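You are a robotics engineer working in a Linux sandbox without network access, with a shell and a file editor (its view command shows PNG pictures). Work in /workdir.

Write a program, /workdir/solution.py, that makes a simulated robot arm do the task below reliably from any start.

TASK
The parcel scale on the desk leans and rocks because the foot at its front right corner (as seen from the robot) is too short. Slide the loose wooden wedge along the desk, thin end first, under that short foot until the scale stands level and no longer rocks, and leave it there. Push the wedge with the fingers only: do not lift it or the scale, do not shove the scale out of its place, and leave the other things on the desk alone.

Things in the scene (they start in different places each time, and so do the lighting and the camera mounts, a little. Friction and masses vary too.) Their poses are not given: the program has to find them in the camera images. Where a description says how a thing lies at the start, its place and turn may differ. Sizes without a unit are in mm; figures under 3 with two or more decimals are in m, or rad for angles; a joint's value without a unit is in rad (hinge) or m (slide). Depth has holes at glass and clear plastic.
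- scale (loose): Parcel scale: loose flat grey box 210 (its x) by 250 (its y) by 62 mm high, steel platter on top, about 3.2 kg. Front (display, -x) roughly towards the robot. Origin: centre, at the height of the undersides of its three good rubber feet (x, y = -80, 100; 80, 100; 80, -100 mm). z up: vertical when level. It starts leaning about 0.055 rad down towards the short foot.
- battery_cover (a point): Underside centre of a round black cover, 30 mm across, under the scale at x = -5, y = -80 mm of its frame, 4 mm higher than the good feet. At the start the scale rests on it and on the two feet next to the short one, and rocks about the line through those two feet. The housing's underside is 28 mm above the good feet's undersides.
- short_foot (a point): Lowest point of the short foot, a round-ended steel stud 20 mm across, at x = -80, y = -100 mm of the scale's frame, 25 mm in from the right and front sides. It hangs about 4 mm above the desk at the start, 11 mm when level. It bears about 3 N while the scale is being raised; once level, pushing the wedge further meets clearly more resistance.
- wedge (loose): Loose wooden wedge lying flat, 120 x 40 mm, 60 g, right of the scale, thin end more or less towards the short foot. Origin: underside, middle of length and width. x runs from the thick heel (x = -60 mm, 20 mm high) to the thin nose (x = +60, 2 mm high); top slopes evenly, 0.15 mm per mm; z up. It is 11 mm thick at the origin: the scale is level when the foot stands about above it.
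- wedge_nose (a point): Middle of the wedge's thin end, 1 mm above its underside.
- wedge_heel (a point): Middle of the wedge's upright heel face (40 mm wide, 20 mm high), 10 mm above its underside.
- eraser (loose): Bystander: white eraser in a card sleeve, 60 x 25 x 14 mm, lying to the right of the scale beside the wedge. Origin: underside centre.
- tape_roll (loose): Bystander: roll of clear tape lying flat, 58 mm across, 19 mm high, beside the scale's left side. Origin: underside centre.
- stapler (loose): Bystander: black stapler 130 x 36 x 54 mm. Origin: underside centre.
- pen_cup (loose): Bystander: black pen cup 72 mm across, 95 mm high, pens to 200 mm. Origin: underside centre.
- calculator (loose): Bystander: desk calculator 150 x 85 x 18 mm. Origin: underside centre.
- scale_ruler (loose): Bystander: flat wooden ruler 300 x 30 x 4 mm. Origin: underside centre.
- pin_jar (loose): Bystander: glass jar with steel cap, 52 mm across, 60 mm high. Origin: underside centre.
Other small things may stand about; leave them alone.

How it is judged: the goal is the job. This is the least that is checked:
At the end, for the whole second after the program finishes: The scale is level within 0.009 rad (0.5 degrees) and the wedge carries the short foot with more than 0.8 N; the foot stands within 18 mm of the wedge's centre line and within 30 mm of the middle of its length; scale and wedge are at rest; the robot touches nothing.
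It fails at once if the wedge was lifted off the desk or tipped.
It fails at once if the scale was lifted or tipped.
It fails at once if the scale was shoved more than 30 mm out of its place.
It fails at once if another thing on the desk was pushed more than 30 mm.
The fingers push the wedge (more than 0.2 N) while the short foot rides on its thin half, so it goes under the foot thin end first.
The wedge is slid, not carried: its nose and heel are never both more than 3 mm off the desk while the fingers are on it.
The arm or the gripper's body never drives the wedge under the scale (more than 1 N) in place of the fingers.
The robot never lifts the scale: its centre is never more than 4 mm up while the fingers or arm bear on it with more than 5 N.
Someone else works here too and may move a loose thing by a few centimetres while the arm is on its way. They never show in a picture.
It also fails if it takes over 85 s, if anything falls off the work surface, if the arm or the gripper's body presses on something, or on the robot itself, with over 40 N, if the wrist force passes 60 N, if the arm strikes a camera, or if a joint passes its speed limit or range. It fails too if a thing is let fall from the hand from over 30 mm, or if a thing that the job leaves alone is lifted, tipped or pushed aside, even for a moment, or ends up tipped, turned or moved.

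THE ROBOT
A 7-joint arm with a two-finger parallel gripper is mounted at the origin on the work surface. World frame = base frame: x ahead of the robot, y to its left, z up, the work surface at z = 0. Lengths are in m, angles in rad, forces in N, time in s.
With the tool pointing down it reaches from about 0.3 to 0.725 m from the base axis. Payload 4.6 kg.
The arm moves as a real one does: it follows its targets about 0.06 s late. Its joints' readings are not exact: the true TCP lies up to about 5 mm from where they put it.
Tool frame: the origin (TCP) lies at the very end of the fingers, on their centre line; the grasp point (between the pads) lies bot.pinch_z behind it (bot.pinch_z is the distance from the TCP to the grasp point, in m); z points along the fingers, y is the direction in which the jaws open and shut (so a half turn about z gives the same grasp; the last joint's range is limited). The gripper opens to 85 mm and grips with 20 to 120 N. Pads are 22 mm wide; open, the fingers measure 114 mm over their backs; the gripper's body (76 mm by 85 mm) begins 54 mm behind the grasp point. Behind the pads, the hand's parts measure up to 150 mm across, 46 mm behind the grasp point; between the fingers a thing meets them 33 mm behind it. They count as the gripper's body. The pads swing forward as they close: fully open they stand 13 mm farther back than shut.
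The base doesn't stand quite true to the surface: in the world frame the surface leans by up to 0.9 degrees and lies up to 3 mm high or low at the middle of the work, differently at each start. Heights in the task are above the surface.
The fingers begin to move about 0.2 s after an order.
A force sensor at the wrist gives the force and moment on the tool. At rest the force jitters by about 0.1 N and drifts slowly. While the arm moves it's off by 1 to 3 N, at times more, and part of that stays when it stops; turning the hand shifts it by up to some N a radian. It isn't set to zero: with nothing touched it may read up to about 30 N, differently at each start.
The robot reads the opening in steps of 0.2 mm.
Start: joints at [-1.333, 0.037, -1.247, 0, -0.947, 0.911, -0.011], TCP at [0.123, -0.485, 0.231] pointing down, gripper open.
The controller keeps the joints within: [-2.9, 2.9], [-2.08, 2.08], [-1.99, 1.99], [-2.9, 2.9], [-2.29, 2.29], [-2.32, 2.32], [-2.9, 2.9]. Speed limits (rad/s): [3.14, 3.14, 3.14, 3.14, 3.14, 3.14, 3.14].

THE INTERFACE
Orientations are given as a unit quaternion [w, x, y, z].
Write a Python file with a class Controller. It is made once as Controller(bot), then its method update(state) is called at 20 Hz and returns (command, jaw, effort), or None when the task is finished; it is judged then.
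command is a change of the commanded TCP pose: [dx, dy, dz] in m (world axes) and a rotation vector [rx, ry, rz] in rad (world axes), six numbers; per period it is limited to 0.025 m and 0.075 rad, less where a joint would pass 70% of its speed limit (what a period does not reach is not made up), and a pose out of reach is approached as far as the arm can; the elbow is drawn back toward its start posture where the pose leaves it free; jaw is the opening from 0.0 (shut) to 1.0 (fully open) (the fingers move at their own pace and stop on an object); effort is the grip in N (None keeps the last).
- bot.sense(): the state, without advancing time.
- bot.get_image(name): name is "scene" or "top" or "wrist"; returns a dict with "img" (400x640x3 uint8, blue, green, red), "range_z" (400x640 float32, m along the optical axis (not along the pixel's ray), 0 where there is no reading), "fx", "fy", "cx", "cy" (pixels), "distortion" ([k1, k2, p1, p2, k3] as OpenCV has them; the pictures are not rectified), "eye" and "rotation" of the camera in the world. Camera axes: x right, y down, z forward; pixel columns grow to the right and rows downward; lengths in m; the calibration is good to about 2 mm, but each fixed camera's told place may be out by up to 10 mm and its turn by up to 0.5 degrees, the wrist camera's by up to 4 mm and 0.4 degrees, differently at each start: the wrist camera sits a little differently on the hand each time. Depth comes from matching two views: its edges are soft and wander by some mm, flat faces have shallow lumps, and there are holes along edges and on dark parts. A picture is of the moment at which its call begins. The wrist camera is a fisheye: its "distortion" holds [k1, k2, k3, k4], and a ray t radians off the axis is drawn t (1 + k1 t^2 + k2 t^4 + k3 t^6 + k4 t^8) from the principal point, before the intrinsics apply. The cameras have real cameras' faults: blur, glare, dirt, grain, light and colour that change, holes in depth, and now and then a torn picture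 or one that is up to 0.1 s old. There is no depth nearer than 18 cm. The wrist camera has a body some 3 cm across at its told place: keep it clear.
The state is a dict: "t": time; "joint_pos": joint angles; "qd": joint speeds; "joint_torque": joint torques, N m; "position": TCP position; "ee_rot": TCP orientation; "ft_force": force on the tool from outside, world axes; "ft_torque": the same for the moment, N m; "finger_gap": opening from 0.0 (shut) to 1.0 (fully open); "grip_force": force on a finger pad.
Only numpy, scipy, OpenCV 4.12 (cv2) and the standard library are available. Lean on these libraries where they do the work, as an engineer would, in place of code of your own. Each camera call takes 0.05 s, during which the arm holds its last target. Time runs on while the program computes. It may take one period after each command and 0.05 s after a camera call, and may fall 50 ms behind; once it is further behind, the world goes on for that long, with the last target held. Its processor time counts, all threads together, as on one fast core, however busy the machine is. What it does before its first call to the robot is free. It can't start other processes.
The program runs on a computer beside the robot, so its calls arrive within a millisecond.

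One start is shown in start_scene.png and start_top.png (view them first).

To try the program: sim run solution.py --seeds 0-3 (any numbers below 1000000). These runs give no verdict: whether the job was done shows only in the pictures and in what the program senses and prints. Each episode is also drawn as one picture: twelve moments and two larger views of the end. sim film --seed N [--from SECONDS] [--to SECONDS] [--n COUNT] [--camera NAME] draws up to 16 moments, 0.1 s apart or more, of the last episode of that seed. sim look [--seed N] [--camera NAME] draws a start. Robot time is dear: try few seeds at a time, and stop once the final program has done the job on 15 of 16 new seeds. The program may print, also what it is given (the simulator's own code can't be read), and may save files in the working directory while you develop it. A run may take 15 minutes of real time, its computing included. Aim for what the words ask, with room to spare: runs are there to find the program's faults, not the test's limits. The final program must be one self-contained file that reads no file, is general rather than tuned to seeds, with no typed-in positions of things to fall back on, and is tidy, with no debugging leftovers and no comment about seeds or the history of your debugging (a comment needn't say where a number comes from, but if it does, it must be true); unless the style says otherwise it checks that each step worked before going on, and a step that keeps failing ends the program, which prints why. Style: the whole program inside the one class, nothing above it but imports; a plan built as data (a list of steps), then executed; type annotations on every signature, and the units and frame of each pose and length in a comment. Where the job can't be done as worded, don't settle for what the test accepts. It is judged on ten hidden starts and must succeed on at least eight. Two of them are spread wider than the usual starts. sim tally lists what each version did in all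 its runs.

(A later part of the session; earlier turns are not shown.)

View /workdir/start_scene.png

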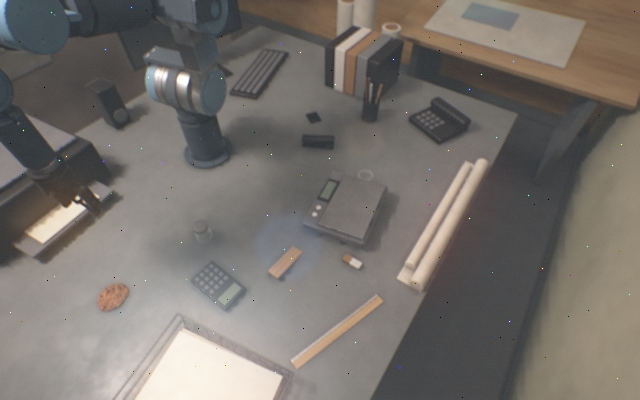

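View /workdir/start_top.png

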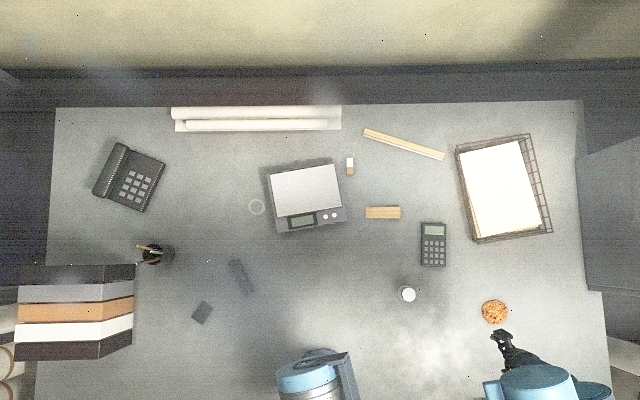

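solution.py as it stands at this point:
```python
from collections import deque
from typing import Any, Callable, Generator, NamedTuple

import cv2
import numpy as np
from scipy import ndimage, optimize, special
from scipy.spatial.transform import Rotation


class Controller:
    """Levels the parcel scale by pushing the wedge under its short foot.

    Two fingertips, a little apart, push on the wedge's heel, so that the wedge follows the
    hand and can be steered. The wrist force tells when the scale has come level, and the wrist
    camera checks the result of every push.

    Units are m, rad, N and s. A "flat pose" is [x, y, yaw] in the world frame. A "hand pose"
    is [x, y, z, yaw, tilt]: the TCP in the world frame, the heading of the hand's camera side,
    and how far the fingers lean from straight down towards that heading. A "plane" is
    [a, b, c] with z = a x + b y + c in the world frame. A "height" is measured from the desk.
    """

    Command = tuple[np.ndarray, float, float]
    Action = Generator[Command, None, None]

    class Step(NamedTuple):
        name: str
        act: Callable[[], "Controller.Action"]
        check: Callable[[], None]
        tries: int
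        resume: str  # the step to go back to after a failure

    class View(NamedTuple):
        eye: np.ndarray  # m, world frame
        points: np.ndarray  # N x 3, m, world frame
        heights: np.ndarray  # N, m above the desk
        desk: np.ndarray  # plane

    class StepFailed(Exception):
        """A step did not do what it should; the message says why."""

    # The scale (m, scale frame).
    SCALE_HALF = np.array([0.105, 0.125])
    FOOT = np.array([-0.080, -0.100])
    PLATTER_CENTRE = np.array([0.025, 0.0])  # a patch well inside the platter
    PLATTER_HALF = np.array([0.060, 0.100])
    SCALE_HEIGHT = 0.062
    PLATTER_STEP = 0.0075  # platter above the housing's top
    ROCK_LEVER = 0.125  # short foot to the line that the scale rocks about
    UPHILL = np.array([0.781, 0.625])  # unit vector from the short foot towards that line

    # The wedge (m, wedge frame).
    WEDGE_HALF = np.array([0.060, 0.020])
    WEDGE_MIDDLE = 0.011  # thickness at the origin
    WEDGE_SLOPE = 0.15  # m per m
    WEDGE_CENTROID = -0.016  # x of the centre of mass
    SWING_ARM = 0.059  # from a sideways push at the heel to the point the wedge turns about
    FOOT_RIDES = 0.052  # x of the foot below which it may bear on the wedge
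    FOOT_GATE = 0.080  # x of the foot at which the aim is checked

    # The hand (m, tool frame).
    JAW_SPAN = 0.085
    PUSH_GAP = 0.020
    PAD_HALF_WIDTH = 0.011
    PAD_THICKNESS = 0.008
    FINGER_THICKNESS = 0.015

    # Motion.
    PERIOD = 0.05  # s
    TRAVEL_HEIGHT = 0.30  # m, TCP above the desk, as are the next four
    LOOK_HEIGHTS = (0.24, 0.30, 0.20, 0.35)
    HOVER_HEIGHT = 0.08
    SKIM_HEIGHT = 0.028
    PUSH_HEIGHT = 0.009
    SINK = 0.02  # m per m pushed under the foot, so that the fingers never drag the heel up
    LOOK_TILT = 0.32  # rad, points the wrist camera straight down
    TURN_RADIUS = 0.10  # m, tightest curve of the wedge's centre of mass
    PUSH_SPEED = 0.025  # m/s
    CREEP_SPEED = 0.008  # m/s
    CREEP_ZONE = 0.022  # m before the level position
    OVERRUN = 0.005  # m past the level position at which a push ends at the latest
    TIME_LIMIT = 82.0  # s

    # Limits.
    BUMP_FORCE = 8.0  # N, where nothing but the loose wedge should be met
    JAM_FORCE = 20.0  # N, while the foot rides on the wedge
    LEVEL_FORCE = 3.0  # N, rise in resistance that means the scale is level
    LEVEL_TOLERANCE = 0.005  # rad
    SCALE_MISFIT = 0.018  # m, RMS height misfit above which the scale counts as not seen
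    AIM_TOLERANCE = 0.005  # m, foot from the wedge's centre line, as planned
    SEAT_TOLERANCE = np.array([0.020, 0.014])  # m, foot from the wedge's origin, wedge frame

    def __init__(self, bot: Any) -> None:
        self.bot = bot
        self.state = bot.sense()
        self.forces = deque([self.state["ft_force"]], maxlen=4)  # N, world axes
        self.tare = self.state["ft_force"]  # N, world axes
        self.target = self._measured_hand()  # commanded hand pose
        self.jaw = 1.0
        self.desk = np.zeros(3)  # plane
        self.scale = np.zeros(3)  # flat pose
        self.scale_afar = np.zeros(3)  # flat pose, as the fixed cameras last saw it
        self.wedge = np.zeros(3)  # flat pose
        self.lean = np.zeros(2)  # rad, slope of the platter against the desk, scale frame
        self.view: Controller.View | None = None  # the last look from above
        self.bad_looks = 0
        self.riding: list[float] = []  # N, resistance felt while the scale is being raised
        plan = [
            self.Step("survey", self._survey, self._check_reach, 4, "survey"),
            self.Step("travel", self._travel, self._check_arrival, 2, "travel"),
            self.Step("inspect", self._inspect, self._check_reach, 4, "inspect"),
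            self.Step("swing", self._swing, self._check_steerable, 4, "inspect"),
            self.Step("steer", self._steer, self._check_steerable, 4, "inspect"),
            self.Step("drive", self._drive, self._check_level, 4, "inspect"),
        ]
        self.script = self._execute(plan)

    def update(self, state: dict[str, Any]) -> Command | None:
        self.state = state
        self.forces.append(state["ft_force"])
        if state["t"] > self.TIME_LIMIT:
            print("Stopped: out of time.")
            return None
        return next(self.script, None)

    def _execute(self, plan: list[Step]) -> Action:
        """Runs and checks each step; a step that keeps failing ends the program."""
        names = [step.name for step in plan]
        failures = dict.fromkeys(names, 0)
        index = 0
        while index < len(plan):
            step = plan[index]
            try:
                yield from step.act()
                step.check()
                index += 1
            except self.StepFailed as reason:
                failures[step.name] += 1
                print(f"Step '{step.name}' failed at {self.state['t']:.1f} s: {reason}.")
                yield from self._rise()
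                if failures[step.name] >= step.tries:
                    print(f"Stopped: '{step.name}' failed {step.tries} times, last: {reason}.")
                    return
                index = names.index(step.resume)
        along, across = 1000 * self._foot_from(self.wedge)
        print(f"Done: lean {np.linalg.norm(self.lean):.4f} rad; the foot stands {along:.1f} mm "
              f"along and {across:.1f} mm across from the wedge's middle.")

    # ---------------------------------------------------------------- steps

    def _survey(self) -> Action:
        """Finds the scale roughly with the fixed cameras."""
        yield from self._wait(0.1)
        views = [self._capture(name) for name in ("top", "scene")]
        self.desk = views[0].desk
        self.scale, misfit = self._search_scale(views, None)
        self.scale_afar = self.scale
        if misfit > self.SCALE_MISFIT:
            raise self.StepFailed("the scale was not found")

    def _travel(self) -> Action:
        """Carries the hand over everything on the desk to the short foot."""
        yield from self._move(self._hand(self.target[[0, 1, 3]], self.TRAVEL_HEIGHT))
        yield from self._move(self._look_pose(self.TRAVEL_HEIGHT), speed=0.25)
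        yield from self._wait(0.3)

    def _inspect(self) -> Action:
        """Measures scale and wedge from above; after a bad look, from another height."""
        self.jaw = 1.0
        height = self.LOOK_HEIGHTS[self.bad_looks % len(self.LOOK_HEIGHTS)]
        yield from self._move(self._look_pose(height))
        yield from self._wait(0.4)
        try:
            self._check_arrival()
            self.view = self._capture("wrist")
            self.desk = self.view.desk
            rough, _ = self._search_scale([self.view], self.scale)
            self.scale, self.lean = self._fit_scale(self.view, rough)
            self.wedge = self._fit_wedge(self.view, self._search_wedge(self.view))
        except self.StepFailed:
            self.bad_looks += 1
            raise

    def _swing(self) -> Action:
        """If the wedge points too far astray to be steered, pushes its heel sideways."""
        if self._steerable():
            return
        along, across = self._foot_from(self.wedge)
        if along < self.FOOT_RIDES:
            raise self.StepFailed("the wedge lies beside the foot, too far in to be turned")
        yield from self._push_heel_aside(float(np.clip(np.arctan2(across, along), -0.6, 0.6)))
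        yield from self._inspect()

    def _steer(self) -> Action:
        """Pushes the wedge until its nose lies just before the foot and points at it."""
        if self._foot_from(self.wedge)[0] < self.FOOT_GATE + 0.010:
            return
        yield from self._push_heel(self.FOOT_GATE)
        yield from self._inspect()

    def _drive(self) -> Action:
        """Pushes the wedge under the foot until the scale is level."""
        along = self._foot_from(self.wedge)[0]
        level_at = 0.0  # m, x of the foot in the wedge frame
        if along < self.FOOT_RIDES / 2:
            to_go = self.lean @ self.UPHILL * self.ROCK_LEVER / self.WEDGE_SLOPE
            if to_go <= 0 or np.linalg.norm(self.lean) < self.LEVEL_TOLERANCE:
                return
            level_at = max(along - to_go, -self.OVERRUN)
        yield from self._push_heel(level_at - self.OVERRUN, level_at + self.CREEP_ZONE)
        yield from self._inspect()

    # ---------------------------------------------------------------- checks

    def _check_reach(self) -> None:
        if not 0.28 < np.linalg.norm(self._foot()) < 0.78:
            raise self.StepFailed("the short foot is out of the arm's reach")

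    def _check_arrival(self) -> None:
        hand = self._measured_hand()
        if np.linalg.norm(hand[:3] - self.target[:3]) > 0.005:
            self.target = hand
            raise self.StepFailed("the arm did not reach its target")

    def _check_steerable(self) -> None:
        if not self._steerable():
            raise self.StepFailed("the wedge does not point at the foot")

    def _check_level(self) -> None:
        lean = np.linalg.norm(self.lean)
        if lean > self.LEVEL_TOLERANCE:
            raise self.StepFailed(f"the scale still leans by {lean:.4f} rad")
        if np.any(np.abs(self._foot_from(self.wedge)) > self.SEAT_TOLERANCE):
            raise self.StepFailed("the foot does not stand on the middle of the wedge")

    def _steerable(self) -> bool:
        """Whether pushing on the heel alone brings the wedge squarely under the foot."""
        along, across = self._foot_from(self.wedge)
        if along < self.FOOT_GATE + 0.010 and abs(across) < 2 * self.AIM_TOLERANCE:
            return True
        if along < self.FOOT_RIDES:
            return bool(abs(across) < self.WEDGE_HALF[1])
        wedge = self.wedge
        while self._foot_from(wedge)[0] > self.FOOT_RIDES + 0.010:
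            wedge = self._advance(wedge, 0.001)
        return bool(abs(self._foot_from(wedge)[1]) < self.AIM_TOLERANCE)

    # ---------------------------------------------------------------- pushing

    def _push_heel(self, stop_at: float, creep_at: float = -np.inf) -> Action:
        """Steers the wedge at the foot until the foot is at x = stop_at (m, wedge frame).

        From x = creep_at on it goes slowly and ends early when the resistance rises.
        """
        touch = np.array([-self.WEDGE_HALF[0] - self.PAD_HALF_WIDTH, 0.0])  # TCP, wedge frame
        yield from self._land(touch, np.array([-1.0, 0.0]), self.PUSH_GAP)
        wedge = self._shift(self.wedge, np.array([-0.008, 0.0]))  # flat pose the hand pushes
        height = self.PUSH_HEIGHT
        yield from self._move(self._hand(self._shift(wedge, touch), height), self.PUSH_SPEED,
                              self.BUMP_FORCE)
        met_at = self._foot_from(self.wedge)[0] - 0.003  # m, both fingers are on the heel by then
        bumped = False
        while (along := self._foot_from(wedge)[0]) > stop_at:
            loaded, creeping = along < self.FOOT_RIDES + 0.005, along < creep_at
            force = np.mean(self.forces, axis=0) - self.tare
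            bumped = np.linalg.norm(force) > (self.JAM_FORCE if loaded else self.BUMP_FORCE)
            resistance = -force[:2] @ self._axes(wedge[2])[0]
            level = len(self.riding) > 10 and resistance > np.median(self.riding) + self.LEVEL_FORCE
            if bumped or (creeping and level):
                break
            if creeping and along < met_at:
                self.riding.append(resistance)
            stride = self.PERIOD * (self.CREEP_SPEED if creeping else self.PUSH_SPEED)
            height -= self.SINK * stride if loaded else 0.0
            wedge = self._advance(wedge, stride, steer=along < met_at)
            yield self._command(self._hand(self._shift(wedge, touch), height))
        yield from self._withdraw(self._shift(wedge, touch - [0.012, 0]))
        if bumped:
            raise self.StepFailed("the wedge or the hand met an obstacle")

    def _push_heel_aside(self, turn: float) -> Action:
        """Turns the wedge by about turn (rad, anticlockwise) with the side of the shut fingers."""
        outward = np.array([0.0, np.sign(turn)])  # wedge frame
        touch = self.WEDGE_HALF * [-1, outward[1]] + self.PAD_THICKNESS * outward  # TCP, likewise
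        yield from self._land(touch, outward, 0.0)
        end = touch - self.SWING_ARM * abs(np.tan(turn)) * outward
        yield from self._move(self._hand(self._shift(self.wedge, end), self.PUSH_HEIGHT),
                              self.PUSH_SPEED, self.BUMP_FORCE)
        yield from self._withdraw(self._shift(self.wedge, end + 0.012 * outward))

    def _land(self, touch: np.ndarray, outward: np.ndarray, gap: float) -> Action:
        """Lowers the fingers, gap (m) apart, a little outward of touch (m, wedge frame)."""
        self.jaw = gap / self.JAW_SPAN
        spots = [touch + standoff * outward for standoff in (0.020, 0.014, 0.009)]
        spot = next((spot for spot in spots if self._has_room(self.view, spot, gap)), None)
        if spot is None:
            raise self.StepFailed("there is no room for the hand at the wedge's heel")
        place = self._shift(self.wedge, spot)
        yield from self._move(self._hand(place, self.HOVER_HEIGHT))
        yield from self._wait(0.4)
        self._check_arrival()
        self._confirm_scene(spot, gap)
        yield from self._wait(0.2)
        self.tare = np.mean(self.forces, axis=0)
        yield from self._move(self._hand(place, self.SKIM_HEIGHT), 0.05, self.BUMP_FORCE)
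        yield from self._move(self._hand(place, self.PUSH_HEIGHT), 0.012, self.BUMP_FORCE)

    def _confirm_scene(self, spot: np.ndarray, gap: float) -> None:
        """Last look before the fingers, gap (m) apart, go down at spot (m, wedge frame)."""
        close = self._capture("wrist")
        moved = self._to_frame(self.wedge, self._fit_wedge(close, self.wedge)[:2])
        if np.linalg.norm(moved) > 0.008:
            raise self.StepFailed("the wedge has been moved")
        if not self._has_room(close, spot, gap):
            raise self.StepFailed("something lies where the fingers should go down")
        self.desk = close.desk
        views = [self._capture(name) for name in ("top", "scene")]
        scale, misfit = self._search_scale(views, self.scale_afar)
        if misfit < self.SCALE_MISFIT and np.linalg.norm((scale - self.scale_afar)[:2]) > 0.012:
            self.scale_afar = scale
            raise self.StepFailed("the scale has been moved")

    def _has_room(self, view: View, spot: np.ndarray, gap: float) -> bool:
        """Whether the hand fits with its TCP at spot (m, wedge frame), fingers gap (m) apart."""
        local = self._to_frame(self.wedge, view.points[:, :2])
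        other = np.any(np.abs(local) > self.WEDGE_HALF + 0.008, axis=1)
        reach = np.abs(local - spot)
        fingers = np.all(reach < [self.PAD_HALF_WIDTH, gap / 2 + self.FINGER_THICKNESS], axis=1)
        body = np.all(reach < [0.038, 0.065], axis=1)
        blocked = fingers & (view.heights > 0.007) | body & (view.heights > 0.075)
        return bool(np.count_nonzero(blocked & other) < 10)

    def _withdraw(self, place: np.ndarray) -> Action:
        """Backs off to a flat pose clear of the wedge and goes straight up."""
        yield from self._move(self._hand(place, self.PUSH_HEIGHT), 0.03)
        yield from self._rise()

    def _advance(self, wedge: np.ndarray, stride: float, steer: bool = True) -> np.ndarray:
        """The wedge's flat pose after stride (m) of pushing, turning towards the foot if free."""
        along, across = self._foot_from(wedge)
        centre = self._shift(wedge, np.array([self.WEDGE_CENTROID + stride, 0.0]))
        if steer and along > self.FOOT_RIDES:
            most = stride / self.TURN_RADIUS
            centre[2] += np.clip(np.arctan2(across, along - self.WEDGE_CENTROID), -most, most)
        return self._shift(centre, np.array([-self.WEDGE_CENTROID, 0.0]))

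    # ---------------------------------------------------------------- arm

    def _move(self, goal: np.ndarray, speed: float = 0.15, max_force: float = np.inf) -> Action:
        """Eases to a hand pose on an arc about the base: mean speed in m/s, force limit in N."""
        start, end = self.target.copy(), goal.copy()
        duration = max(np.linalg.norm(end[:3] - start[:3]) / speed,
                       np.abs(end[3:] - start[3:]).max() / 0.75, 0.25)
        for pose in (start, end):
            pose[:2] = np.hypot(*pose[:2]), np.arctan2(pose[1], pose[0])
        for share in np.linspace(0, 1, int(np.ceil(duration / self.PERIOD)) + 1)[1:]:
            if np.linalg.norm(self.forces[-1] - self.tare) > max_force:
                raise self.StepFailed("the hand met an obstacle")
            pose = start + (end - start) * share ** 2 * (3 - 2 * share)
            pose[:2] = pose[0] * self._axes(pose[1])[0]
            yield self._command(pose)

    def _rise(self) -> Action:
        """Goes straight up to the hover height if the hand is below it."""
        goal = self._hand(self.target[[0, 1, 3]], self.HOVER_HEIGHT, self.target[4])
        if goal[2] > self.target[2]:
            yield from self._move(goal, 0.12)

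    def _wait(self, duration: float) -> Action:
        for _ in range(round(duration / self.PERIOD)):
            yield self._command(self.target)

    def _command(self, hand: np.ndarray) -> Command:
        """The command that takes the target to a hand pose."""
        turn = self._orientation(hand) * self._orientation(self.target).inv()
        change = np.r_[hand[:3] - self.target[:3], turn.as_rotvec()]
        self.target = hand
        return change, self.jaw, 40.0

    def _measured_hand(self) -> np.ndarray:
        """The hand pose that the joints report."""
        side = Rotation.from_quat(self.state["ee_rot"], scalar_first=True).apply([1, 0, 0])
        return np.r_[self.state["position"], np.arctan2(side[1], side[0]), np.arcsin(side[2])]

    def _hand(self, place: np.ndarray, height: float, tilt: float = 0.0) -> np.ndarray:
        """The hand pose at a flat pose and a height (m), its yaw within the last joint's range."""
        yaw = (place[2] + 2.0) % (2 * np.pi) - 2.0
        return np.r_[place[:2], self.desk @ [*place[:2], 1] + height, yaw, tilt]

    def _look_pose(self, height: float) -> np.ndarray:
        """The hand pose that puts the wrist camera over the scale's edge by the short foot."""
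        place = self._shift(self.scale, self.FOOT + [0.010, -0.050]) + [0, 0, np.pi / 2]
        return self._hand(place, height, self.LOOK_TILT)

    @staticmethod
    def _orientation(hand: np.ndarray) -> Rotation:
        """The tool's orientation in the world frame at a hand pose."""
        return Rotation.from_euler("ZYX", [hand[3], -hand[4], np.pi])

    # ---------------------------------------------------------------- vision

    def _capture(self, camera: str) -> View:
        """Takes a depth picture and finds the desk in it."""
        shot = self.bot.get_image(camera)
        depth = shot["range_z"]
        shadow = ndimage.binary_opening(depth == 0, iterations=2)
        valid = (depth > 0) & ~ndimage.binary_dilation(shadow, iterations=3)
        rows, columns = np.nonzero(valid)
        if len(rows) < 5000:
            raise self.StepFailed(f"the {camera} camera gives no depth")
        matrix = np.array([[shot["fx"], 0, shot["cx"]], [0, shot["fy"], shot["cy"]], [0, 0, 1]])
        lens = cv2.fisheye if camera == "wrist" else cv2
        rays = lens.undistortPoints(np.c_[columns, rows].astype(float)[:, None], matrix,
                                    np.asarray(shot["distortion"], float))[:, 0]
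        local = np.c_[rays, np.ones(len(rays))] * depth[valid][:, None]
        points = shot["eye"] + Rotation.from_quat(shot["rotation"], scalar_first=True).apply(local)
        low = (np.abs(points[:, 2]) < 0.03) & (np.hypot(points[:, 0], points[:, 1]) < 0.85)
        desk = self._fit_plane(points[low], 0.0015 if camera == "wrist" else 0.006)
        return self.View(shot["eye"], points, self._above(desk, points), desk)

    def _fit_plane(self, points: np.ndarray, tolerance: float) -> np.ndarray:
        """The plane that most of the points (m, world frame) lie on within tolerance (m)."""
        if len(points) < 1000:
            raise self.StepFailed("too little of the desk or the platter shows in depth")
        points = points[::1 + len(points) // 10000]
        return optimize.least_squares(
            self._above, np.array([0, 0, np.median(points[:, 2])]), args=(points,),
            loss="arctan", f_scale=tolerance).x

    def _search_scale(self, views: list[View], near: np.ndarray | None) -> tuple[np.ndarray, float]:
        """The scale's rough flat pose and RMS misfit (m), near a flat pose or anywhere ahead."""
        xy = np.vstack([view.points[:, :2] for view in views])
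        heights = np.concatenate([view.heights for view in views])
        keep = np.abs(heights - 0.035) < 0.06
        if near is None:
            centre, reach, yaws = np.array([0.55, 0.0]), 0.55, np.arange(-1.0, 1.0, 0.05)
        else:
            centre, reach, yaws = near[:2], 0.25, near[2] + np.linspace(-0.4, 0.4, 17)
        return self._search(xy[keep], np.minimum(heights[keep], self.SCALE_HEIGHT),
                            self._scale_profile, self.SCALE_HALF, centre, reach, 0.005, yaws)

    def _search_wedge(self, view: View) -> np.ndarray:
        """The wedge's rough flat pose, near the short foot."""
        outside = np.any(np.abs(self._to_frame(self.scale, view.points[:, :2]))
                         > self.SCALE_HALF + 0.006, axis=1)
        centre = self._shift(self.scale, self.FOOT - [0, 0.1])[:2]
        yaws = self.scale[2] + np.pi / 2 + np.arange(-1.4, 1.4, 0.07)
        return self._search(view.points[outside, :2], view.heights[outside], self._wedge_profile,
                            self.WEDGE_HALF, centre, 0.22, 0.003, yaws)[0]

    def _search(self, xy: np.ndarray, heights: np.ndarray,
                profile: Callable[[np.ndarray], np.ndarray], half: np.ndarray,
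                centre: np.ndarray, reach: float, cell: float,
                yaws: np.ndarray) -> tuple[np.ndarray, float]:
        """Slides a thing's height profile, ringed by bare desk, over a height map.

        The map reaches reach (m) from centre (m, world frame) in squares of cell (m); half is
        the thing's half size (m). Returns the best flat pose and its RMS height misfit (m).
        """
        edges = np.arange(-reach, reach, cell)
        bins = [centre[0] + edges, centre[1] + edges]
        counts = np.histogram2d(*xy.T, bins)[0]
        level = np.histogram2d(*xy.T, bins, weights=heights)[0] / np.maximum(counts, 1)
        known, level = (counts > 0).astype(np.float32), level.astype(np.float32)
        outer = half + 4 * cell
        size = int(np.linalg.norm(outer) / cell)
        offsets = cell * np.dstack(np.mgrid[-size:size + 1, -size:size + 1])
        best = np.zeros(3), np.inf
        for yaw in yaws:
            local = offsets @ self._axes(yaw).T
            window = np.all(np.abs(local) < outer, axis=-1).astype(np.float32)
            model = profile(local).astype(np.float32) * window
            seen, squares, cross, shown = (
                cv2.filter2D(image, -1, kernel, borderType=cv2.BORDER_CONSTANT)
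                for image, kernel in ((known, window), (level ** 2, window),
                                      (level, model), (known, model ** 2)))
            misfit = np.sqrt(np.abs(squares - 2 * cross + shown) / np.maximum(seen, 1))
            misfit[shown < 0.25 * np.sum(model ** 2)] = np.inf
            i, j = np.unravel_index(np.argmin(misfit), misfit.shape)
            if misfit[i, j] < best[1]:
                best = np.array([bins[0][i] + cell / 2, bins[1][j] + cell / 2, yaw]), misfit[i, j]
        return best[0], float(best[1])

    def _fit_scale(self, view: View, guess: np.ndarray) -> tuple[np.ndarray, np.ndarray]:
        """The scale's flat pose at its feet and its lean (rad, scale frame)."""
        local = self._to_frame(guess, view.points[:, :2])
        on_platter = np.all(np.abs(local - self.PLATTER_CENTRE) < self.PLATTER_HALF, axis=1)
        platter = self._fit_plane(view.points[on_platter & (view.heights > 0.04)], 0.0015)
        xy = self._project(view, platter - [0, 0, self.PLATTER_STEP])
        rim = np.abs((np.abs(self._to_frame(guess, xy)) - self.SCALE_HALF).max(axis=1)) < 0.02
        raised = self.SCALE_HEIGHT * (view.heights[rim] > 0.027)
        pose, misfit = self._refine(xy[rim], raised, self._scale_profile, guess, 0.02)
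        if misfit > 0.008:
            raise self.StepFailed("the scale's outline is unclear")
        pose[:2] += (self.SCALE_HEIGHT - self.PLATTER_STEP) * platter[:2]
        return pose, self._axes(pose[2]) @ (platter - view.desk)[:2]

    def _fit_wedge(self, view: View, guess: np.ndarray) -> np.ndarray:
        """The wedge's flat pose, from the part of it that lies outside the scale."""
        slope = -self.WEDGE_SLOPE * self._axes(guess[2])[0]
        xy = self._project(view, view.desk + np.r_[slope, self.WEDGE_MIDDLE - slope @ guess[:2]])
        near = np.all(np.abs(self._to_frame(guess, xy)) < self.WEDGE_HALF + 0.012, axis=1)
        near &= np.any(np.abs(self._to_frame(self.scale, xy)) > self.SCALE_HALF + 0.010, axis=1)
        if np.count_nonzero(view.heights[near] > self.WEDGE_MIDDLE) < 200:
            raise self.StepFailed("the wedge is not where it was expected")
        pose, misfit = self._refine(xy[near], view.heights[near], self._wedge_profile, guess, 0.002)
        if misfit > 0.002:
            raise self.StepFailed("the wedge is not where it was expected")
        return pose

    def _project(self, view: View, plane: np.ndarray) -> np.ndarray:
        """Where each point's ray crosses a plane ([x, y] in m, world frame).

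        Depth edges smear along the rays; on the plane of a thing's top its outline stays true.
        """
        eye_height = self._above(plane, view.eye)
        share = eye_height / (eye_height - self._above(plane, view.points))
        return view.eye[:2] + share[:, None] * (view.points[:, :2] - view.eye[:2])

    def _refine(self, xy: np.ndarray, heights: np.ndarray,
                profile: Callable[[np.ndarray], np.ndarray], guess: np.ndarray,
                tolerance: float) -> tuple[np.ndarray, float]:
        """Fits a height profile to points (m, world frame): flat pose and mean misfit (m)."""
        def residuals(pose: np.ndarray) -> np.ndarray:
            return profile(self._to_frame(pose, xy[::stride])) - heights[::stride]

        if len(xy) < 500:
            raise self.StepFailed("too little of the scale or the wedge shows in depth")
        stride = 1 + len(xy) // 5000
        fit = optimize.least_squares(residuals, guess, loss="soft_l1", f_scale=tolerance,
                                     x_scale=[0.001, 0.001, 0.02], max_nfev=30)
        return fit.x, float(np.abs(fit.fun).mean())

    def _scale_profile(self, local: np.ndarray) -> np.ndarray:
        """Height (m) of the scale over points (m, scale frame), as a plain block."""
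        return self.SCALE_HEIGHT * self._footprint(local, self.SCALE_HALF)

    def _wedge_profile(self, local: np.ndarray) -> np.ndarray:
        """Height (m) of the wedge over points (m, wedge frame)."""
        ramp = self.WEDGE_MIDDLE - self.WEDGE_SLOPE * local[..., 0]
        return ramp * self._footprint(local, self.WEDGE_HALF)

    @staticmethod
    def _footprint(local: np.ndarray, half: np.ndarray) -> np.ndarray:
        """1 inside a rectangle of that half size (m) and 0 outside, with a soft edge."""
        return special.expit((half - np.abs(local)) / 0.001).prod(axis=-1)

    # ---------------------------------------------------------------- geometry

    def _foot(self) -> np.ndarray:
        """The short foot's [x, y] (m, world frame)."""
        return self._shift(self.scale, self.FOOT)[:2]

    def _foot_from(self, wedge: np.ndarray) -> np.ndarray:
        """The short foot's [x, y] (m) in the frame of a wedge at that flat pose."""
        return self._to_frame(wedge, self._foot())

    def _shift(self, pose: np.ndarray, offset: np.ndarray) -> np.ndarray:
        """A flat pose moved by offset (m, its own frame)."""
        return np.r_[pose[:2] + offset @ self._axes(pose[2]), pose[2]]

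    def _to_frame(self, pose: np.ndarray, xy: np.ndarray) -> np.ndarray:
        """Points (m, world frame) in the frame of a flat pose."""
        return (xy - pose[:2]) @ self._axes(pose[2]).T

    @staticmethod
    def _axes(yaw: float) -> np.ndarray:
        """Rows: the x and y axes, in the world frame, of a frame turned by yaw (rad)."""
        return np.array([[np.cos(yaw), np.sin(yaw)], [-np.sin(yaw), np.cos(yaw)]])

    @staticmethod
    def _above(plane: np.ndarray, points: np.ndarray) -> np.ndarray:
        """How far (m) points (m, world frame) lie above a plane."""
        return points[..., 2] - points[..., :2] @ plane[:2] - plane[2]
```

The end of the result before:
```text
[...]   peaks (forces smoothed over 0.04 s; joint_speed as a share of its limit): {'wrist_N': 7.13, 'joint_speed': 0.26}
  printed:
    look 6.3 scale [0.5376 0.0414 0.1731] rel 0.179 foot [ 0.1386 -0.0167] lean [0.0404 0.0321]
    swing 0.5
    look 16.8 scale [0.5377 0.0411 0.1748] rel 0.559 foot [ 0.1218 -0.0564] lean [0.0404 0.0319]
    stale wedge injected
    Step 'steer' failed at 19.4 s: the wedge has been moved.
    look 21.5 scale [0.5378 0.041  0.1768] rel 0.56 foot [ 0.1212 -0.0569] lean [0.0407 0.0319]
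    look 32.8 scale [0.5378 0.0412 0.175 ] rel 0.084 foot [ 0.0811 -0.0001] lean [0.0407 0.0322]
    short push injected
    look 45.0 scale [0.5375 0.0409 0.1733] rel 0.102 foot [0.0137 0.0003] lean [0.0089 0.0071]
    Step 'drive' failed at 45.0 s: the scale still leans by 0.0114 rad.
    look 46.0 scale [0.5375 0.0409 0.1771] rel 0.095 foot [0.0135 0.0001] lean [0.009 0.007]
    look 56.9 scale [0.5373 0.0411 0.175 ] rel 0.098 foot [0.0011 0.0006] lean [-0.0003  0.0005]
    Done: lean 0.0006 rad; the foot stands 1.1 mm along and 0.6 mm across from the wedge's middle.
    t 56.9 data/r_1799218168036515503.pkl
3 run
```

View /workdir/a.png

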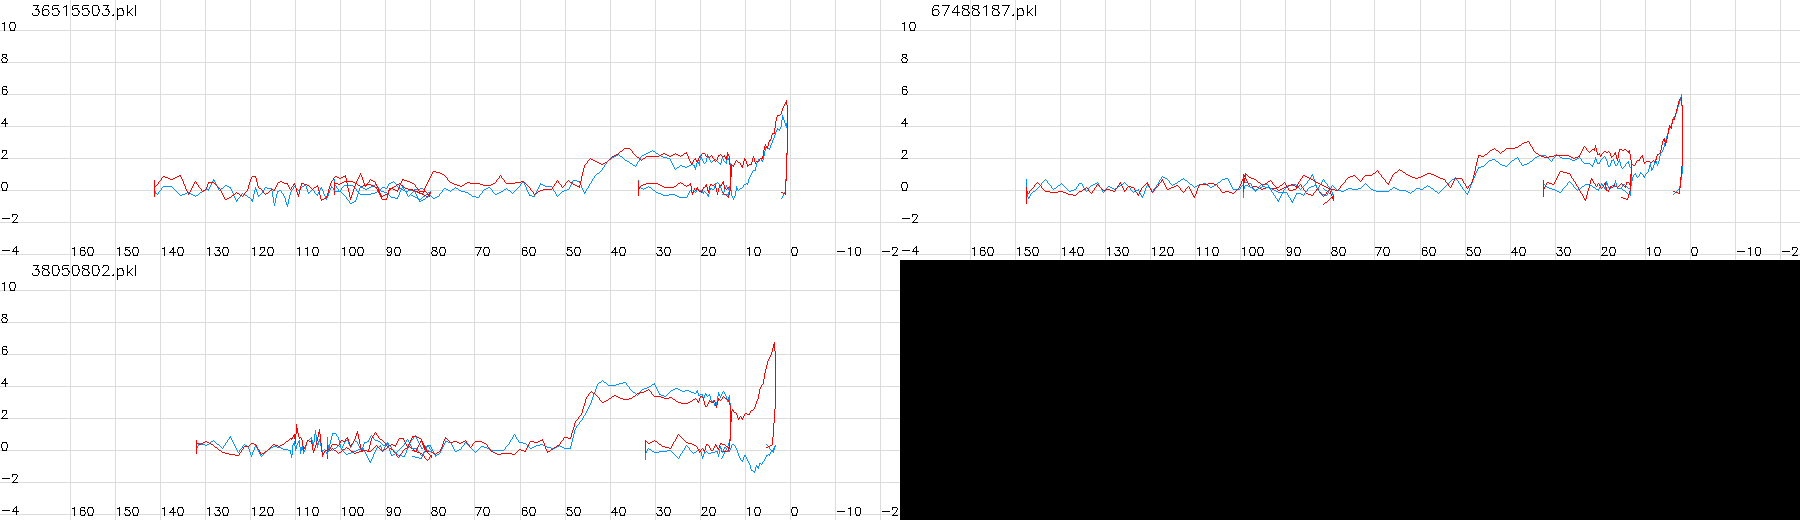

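```bash
cd /workdir; cat > p3.py <<'E'
exec(open('ed.py').read())
a=s.index('        along, across = self._foot_from(self.wedge)\n        if along < self.FOOT_GATE + 0.010 and');b=s.index('    # ---------------------------------------------------------------- pushing')
s=s[:a]+'''        along, across = self._foot_from(self.wedge)
        if along < self.FOOT_RIDES:
            return bool(abs(across) < self.WEDGE_HALF[1])
        aimed_by = self.FOOT_RIDES + 0.010 if self._at_gate() else self.FOOT_GATE
        wedge = self.wedge
        while self._foot_from(wedge)[0] > aimed_by:
            wedge = self._advance(wedge, 0.001)
        return bool(abs(self._foot_from(wedge)[1]) < self.AIM_TOLERANCE)

    def _at_gate(self) -> bool:
        """Whether the nose is already just before the foot, or further in."""
        return bool(self._foot_from(self.wedge)[0] < self.FOOT_GATE + 0.010)

'''+s[b:]
rep('''        if self._foot_from(self.wedge)[0] < self.FOOT_GATE + 0.010:
            return
''','''        if self._at_gate():
            return
''')
rep('AIM_TOLERANCE = 0.005','AIM_TOLERANCE = 0.007')
open('solution.py','w').write(s)
E
python3 p3.py
cat > stress2.py <<'E'

_Dev=Controller
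class Controller(_Dev):
    def _survey(s):
        yield from super()._survey()
        s.scale=s.scale+[0.035,0.035,0.1]; s.scale_afar=s.scale.copy(); print('stale scale injected')
    def _execute(s,plan):
        yield from super()._execute(plan)
        for h,tilt,rs in((.30,.32,(.66,.70,.74,.78)),(.10,0,(.72,.75,.78,.81,.84))):
            for r in rs:
                yield from s._move(s._hand(np.array([r*np.cos(-.25),r*np.sin(-.25),1.8]),h,tilt)); yield from s._wait(.4)
                print(h,r,s._measured_hand()-s.target,s.state['joint_pos']); s.target=s._measured_hand()
E
cat solution.py hook.py stress2.py > st.py; sim run st.py --seeds 15 | grep -v drawn
```

```text
seed 15: ran (47.97 s, 2.12 s of it while the program computed)
  peaks (forces smoothed over 0.04 s; joint_speed as a share of its limit): {'wrist_N': 7.02, 'joint_speed': 0.72}
  printed:
    stale scale injected
    look 5.9 scale [ 0.5813  0.27   -0.1983] rel -0.122 foot [0.1501 0.0238] lean [0.0403 0.0323]
    Step 'steer' failed at 8.7 s: the scale has been moved.
    look 11.1 scale [ 0.581   0.2696 -0.1919] rel -0.12 foot [0.1493 0.0224] lean [0.0407 0.0321]
    look 23.2 scale [ 0.5812  0.2696 -0.1967] rel 0.027 foot [0.0808 0.    ] lean [0.0403 0.0327]
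    look 36.9 scale [ 0.5808  0.2694 -0.194 ] rel 0.015 foot [0.002  0.0015] lean [0.0004 0.0004]
    Done: lean 0.0006 rad; the foot stands 2.0 mm along and 1.5 mm across from the wedge's middle.
    0.3 0.66 [-0.     -0.0004  0.0003 -0.0002  0.0007] [-0.4209  0.9492 -0.1747  0.3139 -0.3192  1.8728 -2.0593]
    0.3 0.7 [-0.018   0.0071 -0.0063  0.0009 -0.006 ] [-0.3956  1.1332  0.0059  0.3166 -0.0111  2.1574 -2.0357]
    0.3 0.74 [-0.0384  0.0149 -0.0198 -0.0012 -0.0169] [-0.3934  1.1513  0.006   0.3185 -0.0098  2.1076 -2.0356]
    0.3 0.78 [-0.0569  0.0232 -0.0275 -0.0006 -0.0237] [-0.3955  1.1629  0.0063  0.3334 -0.0102  2.0523 -2.0344]
    0.1 0.72 [-0.0003 -0.0006  0.     -0.0008 -0.0005] [-0.2835  0.6319 -0.9651  0.0436 -0.316   1.1504 -2.0856]
    0.1 0.75 [0.     0.0004 0.     0.0004 0.0003] [-0.2813  0.7702 -0.772   0.044  -0.3514  1.1701 -2.0822]
    0.1 0.78 [0.0001 0.0001 0.0002 0.     0.0002] [-0.2804  0.9266 -0.5568  0.044  -0.3424  1.2374 -2.0783]
    0.1 0.81 [ 0.      0.0001 -0.0004 -0.      0.0003] [-0.2787  1.1335 -0.2814  0.0439 -0.2569  1.3915 -2.0736]
    0.1 0.84 [-0.0117  0.003  -0.0008 -0.0003 -0.0041] [-0.276   1.3674  0.0005  0.0433 -0.0042  1.684  -2.069 ]
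    t 46.7 data/r_1799218294749989509.pkl
1 run
```

```bash
cd /workdir; cat > p4.py <<'E'
exec(open('ed.py').read())
rep('''        """The hand pose that puts the wrist camera over the scale's edge by the short foot."""
        place = self._shift(self.scale, self.FOOT + [0.010, -0.050]) + [0, 0, np.pi / 2]
        return self._hand(place, height, self.LOOK_TILT)
''','''        """The hand pose that puts the wrist camera over the scale's edge by the short foot.

        It is at the given height (m), or lower where the arm could not reach so high.
        """
        place = self._shift(self.scale, self.FOOT + [0.010, -0.050]) + [0, 0, np.pi / 2]
        ceiling = np.interp(np.linalg.norm(place[:2]), *self.REACH)
        return self._hand(place, min(height, ceiling), self.LOOK_TILT)
''')
rep('''    TURN_RADIUS =''','''    REACH = ((0.60, 0.75), (0.35, 0.17))  # m: distances from the base axis, highest looks there
    TURN_RADIUS =''')
rep('''        yield from self._wait(0.1)
''','''        yield from self._wait(0.1)
''')
rep('''        self.view: Controller.View | None = None  # the last look from above
''','''        self.view: Controller.View | None = None  # the last look from above
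''')
rep('''            if to_go <= 0 or np''','''            if to_go <= 0 or np''')
rep('''        """Pushes the wedge under the foot until the scale is level."""''','''        """Pushes the wedge under the foot until level; part way in, the lean tells how far."""''')
open('solution.py','w').write(s)
E
python3 p4.py; awk 'length>100' solution.py; sed -n 1,345p solution.py
```

```text
from collections import deque
from typing import Any, Callable, Generator, NamedTuple

import cv2
import numpy as np
from scipy import ndimage, optimize, special
from scipy.spatial.transform import Rotation


class Controller:
    """Levels the parcel scale by pushing the wedge under its short foot.

    Two fingertips, a little apart, push on the wedge's heel, so that the wedge follows the
    hand and can be steered. The wrist force tells when the scale has come level, and the wrist
    camera checks the result of every push.

    Units are m, rad, N and s. A "flat pose" is [x, y, yaw] in the world frame. A "hand pose"
    is [x, y, z, yaw, tilt]: the TCP in the world frame, the heading of the hand's camera side,
    and how far the fingers lean from straight down towards that heading. A "plane" is
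    [a, b, c] with z = a x + b y + c in the world frame. A "height" is measured from the desk.
    """

    Command = tuple[np.ndarray, float, float]
    Action = Generator[Command, None, None]

    class Step(NamedTuple):
        name: str
        act: Callable[[], "Controller.Action"]
        check: Callable[[], None]
        tries: int
        resume: str  # the step to go back to after a failure

    class View(NamedTuple):
        eye: np.ndarray  # m, world frame
        points: np.ndarray  # N x 3, m, world frame
        heights: np.ndarray  # N, m above the desk
        desk: np.ndarray  # plane

    class StepFailed(Exception):
        """A step did not do what it should; the message says why."""

    # The scale (m, scale frame).
    SCALE_HALF = np.array([0.105, 0.125])
    FOOT = np.array([-0.080, -0.100])
    PLATTER_CENTRE = np.array([0.025, 0.0])  # a patch well inside the platter
    PLATTER_HALF = np.array([0.060, 0.100])
    SCALE_HEIGHT = 0.062
    PLATTER_STEP = 0.0075  # platter above the housing's top
    ROCK_LEVER = 0.125  # short foot to the line that the scale rocks about
    UPHILL = np.array([0.781, 0.625])  # unit vector from the short foot towards that line

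    # The wedge (m, wedge frame).
    WEDGE_HALF = np.array([0.060, 0.020])
    WEDGE_MIDDLE = 0.011  # thickness at the origin
    WEDGE_SLOPE = 0.15  # m per m
    WEDGE_CENTROID = -0.016  # x of the centre of mass
    SWING_ARM = 0.059  # from a sideways push at the heel to the point the wedge turns about
    FOOT_RIDES = 0.052  # x of the foot below which it may bear on the wedge
    FOOT_GATE = 0.080  # x of the foot at which the aim is checked

    # The hand (m, tool frame).
    JAW_SPAN = 0.085
    PUSH_GAP = 0.020
    PAD_HALF_WIDTH = 0.011
    PAD_THICKNESS = 0.008
    FINGER_THICKNESS = 0.015

    # Motion.
    PERIOD = 0.05  # s
    TRAVEL_HEIGHT = 0.30  # m, TCP above the desk, as are the next four
    LOOK_HEIGHTS = (0.24, 0.30, 0.20, 0.35)
    HOVER_HEIGHT = 0.08
    SKIM_HEIGHT = 0.028
    PUSH_HEIGHT = 0.009
    SINK = 0.02  # m per m pushed under the foot, so that the fingers never drag the heel up
    LOOK_TILT = 0.32  # rad, points the wrist camera straight down
    REACH = ((0.60, 0.75), (0.35, 0.17))  # m: distances from the base axis, highest looks there
    TURN_RADIUS = 0.10  # m, tightest curve of the wedge's centre of mass
    PUSH_SPEED = 0.025  # m/s
    CREEP_SPEED = 0.008  # m/s
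    CREEP_ZONE = 0.022  # m before the level position
    OVERRUN = 0.005  # m past the level position at which a push ends at the latest
    TIME_LIMIT = 82.0  # s

    # Limits.
    BUMP_FORCE = 8.0  # N, where nothing but the loose wedge should be met
    JAM_FORCE = 20.0  # N, while the foot rides on the wedge
    LEVEL_FORCE = 3.0  # N, rise in resistance that means the scale is level
    LEVEL_TOLERANCE = 0.005  # rad
    SCALE_MISFIT = 0.018  # m, RMS height misfit above which the scale counts as not seen
    AIM_TOLERANCE = 0.007  # m, foot from the wedge's centre line, as planned
    SEAT_TOLERANCE = np.array([0.020, 0.014])  # m, foot from the wedge's origin, wedge frame

    def __init__(self, bot: Any) -> None:
        self.bot = bot
        self.state = bot.sense()
        self.forces = deque([self.state["ft_force"]], maxlen=4)  # N, world axes
        self.tare = self.state["ft_force"]  # N, world axes
        self.target = self._measured_hand()  # commanded hand pose
        self.jaw = 1.0
        self.desk = np.zeros(3)  # plane
        self.scale = np.zeros(3)  # flat pose
        self.scale_afar = np.zeros(3)  # flat pose, as the fixed cameras last saw it
        self.wedge = np.zeros(3)  # flat pose
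        self.lean = np.zeros(2)  # rad, slope of the platter against the desk, scale frame
        self.view: Controller.View | None = None  # the last look from above
        self.bad_looks = 0
        self.riding: list[float] = []  # N, resistance felt while the scale is being raised
        plan = [
            self.Step("survey", self._survey, self._check_reach, 4, "survey"),
            self.Step("travel", self._travel, self._check_arrival, 2, "travel"),
            self.Step("inspect", self._inspect, self._check_reach, 4, "inspect"),
            self.Step("swing", self._swing, self._check_steerable, 4, "inspect"),
            self.Step("steer", self._steer, self._check_steerable, 4, "inspect"),
            self.Step("drive", self._drive, self._check_level, 4, "inspect"),
        ]
        self.script = self._execute(plan)

    def update(self, state: dict[str, Any]) -> Command | None:
        self.state = state
        self.forces.append(state["ft_force"])
        if state["t"] > self.TIME_LIMIT:
            print("Stopped: out of time.")
            return None
        return next(self.script, None)

    def _execute(self, plan: list[Step]) -> Action:
        """Runs and checks each step; a step that keeps failing ends the program."""
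        names = [step.name for step in plan]
        failures = dict.fromkeys(names, 0)
        index = 0
        while index < len(plan):
            step = plan[index]
            try:
                yield from step.act()
                step.check()
                index += 1
            except self.StepFailed as reason:
                failures[step.name] += 1
                print(f"Step '{step.name}' failed at {self.state['t']:.1f} s: {reason}.")
                yield from self._rise()
                if failures[step.name] >= step.tries:
                    print(f"Stopped: '{step.name}' failed {step.tries} times, last: {reason}.")
                    return
                index = names.index(step.resume)
        along, across = 1000 * self._foot_from(self.wedge)
        print(f"Done: lean {np.linalg.norm(self.lean):.4f} rad; the foot stands {along:.1f} mm "
              f"along and {across:.1f} mm across from the wedge's middle.")

    # ---------------------------------------------------------------- steps

    def _survey(self) -> Action:
        """Finds the scale roughly with the fixed cameras."""
        yield from self._wait(0.1)
        views = [self._capture(name) for name in ("top", "scene")]
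        self.desk = views[0].desk
        self.scale, misfit = self._search_scale(views, None)
        self.scale_afar = self.scale
        if misfit > self.SCALE_MISFIT:
            raise self.StepFailed("the scale was not found")

    def _travel(self) -> Action:
        """Carries the hand over everything on the desk to the short foot."""
        yield from self._move(self._hand(self.target[[0, 1, 3]], self.TRAVEL_HEIGHT))
        yield from self._move(self._look_pose(self.TRAVEL_HEIGHT), speed=0.25)
        yield from self._wait(0.3)

    def _inspect(self) -> Action:
        """Measures scale and wedge from above; after a bad look, from another height."""
        self.jaw = 1.0
        height = self.LOOK_HEIGHTS[self.bad_looks % len(self.LOOK_HEIGHTS)]
        yield from self._move(self._look_pose(height))
        yield from self._wait(0.4)
        try:
            self._check_arrival()
            self.view = self._capture("wrist")
            self.desk = self.view.desk
            rough, _ = self._search_scale([self.view], self.scale)
            self.scale, self.lean = self._fit_scale(self.view, rough)
            self.wedge = self._fit_wedge(self.view, self._search_wedge(self.view))
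        except self.StepFailed:
            self.bad_looks += 1
            raise

    def _swing(self) -> Action:
        """If the wedge points too far astray to be steered, pushes its heel sideways."""
        if self._steerable():
            return
        along, across = self._foot_from(self.wedge)
        if along < self.FOOT_RIDES:
            raise self.StepFailed("the wedge lies beside the foot, too far in to be turned")
        yield from self._push_heel_aside(float(np.clip(np.arctan2(across, along), -0.6, 0.6)))
        yield from self._inspect()

    def _steer(self) -> Action:
        """Pushes the wedge until its nose lies just before the foot and points at it."""
        if self._at_gate():
            return
        yield from self._push_heel(self.FOOT_GATE)
        yield from self._inspect()

    def _drive(self) -> Action:
        """Pushes the wedge under the foot until level; part way in, the lean tells how far."""
        along = self._foot_from(self.wedge)[0]
        level_at = 0.0  # m, x of the foot in the wedge frame
        if along < self.FOOT_RIDES / 2:
            to_go = self.lean @ self.UPHILL * self.ROCK_LEVER / self.WEDGE_SLOPE
            if to_go <= 0 or np.linalg.norm(self.lean) < self.LEVEL_TOLERANCE:
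                return
            level_at = max(along - to_go, -self.OVERRUN)
        yield from self._push_heel(level_at - self.OVERRUN, level_at + self.CREEP_ZONE)
        yield from self._inspect()

    # ---------------------------------------------------------------- checks

    def _check_reach(self) -> None:
        if not 0.28 < np.linalg.norm(self._foot()) < 0.78:
            raise self.StepFailed("the short foot is out of the arm's reach")

    def _check_arrival(self) -> None:
        hand = self._measured_hand()
        if np.linalg.norm(hand[:3] - self.target[:3]) > 0.005:
            self.target = hand
            raise self.StepFailed("the arm did not reach its target")

    def _check_steerable(self) -> None:
        if not self._steerable():
            raise self.StepFailed("the wedge does not point at the foot")

    def _check_level(self) -> None:
        lean = np.linalg.norm(self.lean)
        if lean > self.LEVEL_TOLERANCE:
            raise self.StepFailed(f"the scale still leans by {lean:.4f} rad")
        if np.any(np.abs(self._foot_from(self.wedge)) > self.SEAT_TOLERANCE):
            raise self.StepFailed("the foot does not stand on the middle of the wedge")

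    def _steerable(self) -> bool:
        """Whether pushing on the heel alone brings the wedge squarely under the foot."""
        along, across = self._foot_from(self.wedge)
        if along < self.FOOT_RIDES:
            return bool(abs(across) < self.WEDGE_HALF[1])
        aimed_by = self.FOOT_RIDES + 0.010 if self._at_gate() else self.FOOT_GATE
        wedge = self.wedge
        while self._foot_from(wedge)[0] > aimed_by:
            wedge = self._advance(wedge, 0.001)
        return bool(abs(self._foot_from(wedge)[1]) < self.AIM_TOLERANCE)

    def _at_gate(self) -> bool:
        """Whether the nose is already just before the foot, or further in."""
        return bool(self._foot_from(self.wedge)[0] < self.FOOT_GATE + 0.010)

    # ---------------------------------------------------------------- pushing

    def _push_heel(self, stop_at: float, creep_at: float = -np.inf) -> Action:
        """Steers the wedge at the foot until the foot is at x = stop_at (m, wedge frame).

        From x = creep_at on it goes slowly and ends early when the resistance rises.
        """
        touch = np.array([-self.WEDGE_HALF[0] - self.PAD_HALF_WIDTH, 0.0])  # TCP, wedge frame
        yield from self._land(touch, np.array([-1.0, 0.0]), self.PUSH_GAP)
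        wedge = self._shift(self.wedge, np.array([-0.008, 0.0]))  # flat pose the hand pushes
        height = self.PUSH_HEIGHT
        yield from self._move(self._hand(self._shift(wedge, touch), height), self.PUSH_SPEED,
                              self.BUMP_FORCE)
        met_at = self._foot_from(self.wedge)[0] - 0.003  # m, both fingers are on the heel by then
        bumped = False
        while (along := self._foot_from(wedge)[0]) > stop_at:
            loaded, creeping = along < self.FOOT_RIDES + 0.005, along < creep_at
            force = np.mean(self.forces, axis=0) - self.tare
            bumped = np.linalg.norm(force) > (self.JAM_FORCE if loaded else self.BUMP_FORCE)
            resistance = -force[:2] @ self._axes(wedge[2])[0]
            level = len(self.riding) > 10 and resistance > np.median(self.riding) + self.LEVEL_FORCE
            if bumped or (creeping and level):
                break
            if creeping and along < met_at:
                self.riding.append(resistance)
            stride = self.PERIOD * (self.CREEP_SPEED if creeping else self.PUSH_SPEED)
            height -= self.SINK * stride if loaded else 0.0
            wedge = self._advance(wedge, stride, steer=along < met_at)
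            yield self._command(self._hand(self._shift(wedge, touch), height))
        yield from self._withdraw(self._shift(wedge, touch - [0.012, 0]))
        if bumped:
            raise self.StepFailed("the wedge or the hand met an obstacle")

    def _push_heel_aside(self, turn: float) -> Action:
        """Turns the wedge by about turn (rad, anticlockwise) with the side of the shut fingers."""
        outward = np.array([0.0, np.sign(turn)])  # wedge frame
        touch = self.WEDGE_HALF * [-1, outward[1]] + self.PAD_THICKNESS * outward  # TCP, likewise
        yield from self._land(touch, outward, 0.0)
        end = touch - self.SWING_ARM * abs(np.tan(turn)) * outward
        yield from self._move(self._hand(self._shift(self.wedge, end), self.PUSH_HEIGHT),
                              self.PUSH_SPEED, self.BUMP_FORCE)
        yield from self._withdraw(self._shift(self.wedge, end + 0.012 * outward))

    def _land(self, touch: np.ndarray, outward: np.ndarray, gap: float) -> Action:
        """Lowers the fingers, gap (m) apart, a little outward of touch (m, wedge frame)."""
        self.jaw = gap / self.JAW_SPAN
        spots = [touch + standoff * outward for standoff in (0.020, 0.014, 0.009)]
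        spot = next((spot for spot in spots if self._has_room(self.view, spot, gap)), None)
        if spot is None:
            raise self.StepFailed("there is no room for the hand at the wedge's heel")
        place = self._shift(self.wedge, spot)
        yield from self._move(self._hand(place, self.HOVER_HEIGHT))
        yield from self._wait(0.4)
        self._check_arrival()
        self._confirm_scene(spot, gap)
        yield from self._wait(0.2)
        self.tare = np.mean(self.forces, axis=0)
        yield from self._move(self._hand(place, self.SKIM_HEIGHT), 0.05, self.BUMP_FORCE)
        yield from self._move(self._hand(place, self.PUSH_HEIGHT), 0.012, self.BUMP_FORCE)

    def _confirm_scene(self, spot: np.ndarray, gap: float) -> None:
        """Last look before the fingers, gap (m) apart, go down at spot (m, wedge frame)."""
        close = self._capture("wrist")
        moved = self._to_frame(self.wedge, self._fit_wedge(close, self.wedge)[:2])
        if np.linalg.norm(moved) > 0.008:
            raise self.StepFailed("the wedge has been moved")
        if not self._has_room(close, spot, gap):
            raise self.StepFailed("something lies where the fingers should go down")
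        self.desk = close.desk
        views = [self._capture(name) for name in ("top", "scene")]
        scale, misfit = self._search_scale(views, self.scale_afar)
        if misfit < self.SCALE_MISFIT and np.linalg.norm((scale - self.scale_afar)[:2]) > 0.012:
            self.scale_afar = scale
            raise self.StepFailed("the scale has been moved")

    def _has_room(self, view: View, spot: np.ndarray, gap: float) -> bool:
        """Whether the hand fits with its TCP at spot (m, wedge frame), fingers gap (m) apart."""
        local = self._to_frame(self.wedge, view.points[:, :2])
        other = np.any(np.abs(local) > self.WEDGE_HALF + 0.008, axis=1)
        reach = np.abs(local - spot)
        fingers = np.all(reach < [self.PAD_HALF_WIDTH, gap / 2 + self.FINGER_THICKNESS], axis=1)
        body = np.all(reach < [0.038, 0.065], axis=1)
        blocked = fingers & (view.heights > 0.007) | body & (view.heights > 0.075)
        return bool(np.count_nonzero(blocked & other) < 10)

    def _withdraw(self, place: np.ndarray) -> Action:
        """Backs off to a flat pose clear of the wedge and goes straight up."""
        yield from self._move(self._hand(place, self.PUSH_HEIGHT), 0.03)
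        yield from self._rise()

    def _advance(self, wedge: np.ndarray, stride: float, steer: bool = True) -> np.ndarray:
        """The wedge's flat pose after stride (m) of pushing, turning towards the foot if free."""
        along, across = self._foot_from(wedge)
        centre = self._shift(wedge, np.array([self.WEDGE_CENTROID + stride, 0.0]))
```

```bash
cd /workdir; cat > p5.py <<'E'
exec(open('ed.py').read())
rep('''        if near is None:
''','''        if near is None:  # the whole desk ahead of the robot (m and rad, world frame)
''')
rep('''        body = np.all(reach < [0.038, 0.065], axis=1)
''','''        body = np.all(reach < [0.038, 0.065], axis=1)  # m, half size of the hand, tool frame
''')
open('solution.py','w').write(s)
E
python3 p5.py; sim run solution.py --seeds 1000-1007
```

```text
seed 1000: ran (32.81 s, 1.71 s of it while the program computed)
  peaks (forces smoothed over 0.04 s; joint_speed as a share of its limit): {'wrist_N': 8.12, 'joint_speed': 0.19}
  printed:
    Done: lean 0.0011 rad; the foot stands 1.3 mm along and -0.5 mm across from the wedge's middle.
seed 1001: ran (33.98 s, 1.68 s of it while the program computed)
  peaks (forces smoothed over 0.04 s; joint_speed as a share of its limit): {'wrist_N': 6.25, 'joint_speed': 0.26}
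  printed:
    Done: lean 0.0003 rad; the foot stands 0.6 mm along and -1.7 mm across from the wedge's middle.
seed 1002: ran (33.28 s, 1.73 s of it while the program computed)
  peaks (forces smoothed over 0.04 s; joint_speed as a share of its limit): {'wrist_N': 6.97, 'joint_speed': 0.23}
  printed:
    Done: lean 0.0007 rad; the foot stands 0.6 mm along and 1.2 mm across from the wedge's middle.
seed 1003: ran (32.97 s, 1.68 s of it while the program computed)
  peaks (forces smoothed over 0.04 s; joint_speed as a share of its limit): {'wrist_N': 6.26, 'joint_speed': 0.25}
  printed:
    Done: lean 0.0001 rad; the foot stands 0.8 mm along and 2.1 mm across from the wedge's middle.
seed 1004: ran (32.78 s, 1.63 s of it while the program computed)
  peaks (forces smoothed over 0.04 s; joint_speed as a share of its limit): {'wrist_N': 7.75, 'joint_speed': 0.24}
  printed:
    Done: lean 0.0009 rad; the foot stands 2.0 mm along and 1.8 mm across from the wedge's middle.
seed 1005: ran (31.65 s, 1.7 s of it while the program computed)
  peaks (forces smoothed over 0.04 s; joint_speed as a share of its limit): {'wrist_N': 7.06, 'joint_speed': 0.24}
  printed:
    Done: lean 0.0006 rad; the foot stands 2.8 mm along and 1.4 mm across from the wedge's middle.
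seed 1006: ran (32.37 s, 1.62 s of it while the program computed)
  peaks (forces smoothed over 0.04 s; joint_speed as a share of its limit): {'wrist_N': 6.99, 'joint_speed': 0.23}
  printed:
    Done: lean 0.0014 rad; the foot stands 1.7 mm along and 2.1 mm across from the wedge's middle.
seed 1007: ran (31.47 s, 1.72 s of it while the program computed)
  peaks (forces smoothed over 0.04 s; joint_speed as a share of its limit): {'wrist_N': 9.49, 'joint_speed': 0.19}
  printed:
    Done: lean 0.0017 rad; the foot stands 4.0 mm along and 3.4 mm across from the wedge's middle.
seed 1000 drawn, picture: /workdir/pics/film_30_1000.png
seed 1001 drawn, picture: /workdir/pics/film_30_1001.png
seed 1002 drawn, picture: /workdir/pics/film_30_1002.png
seed 1003 drawn, picture: /workdir/pics/film_30_1003.png
seed 1004 drawn, picture: /workdir/pics/film_30_1004.png
seed 1005 drawn, picture: /workdir/pics/film_30_1005.png
seed 1006 drawn, picture: /workdir/pics/film_30_1006.png
seed 1007 drawn, picture: /workdir/pics/film_30_1007.png
8 run
```

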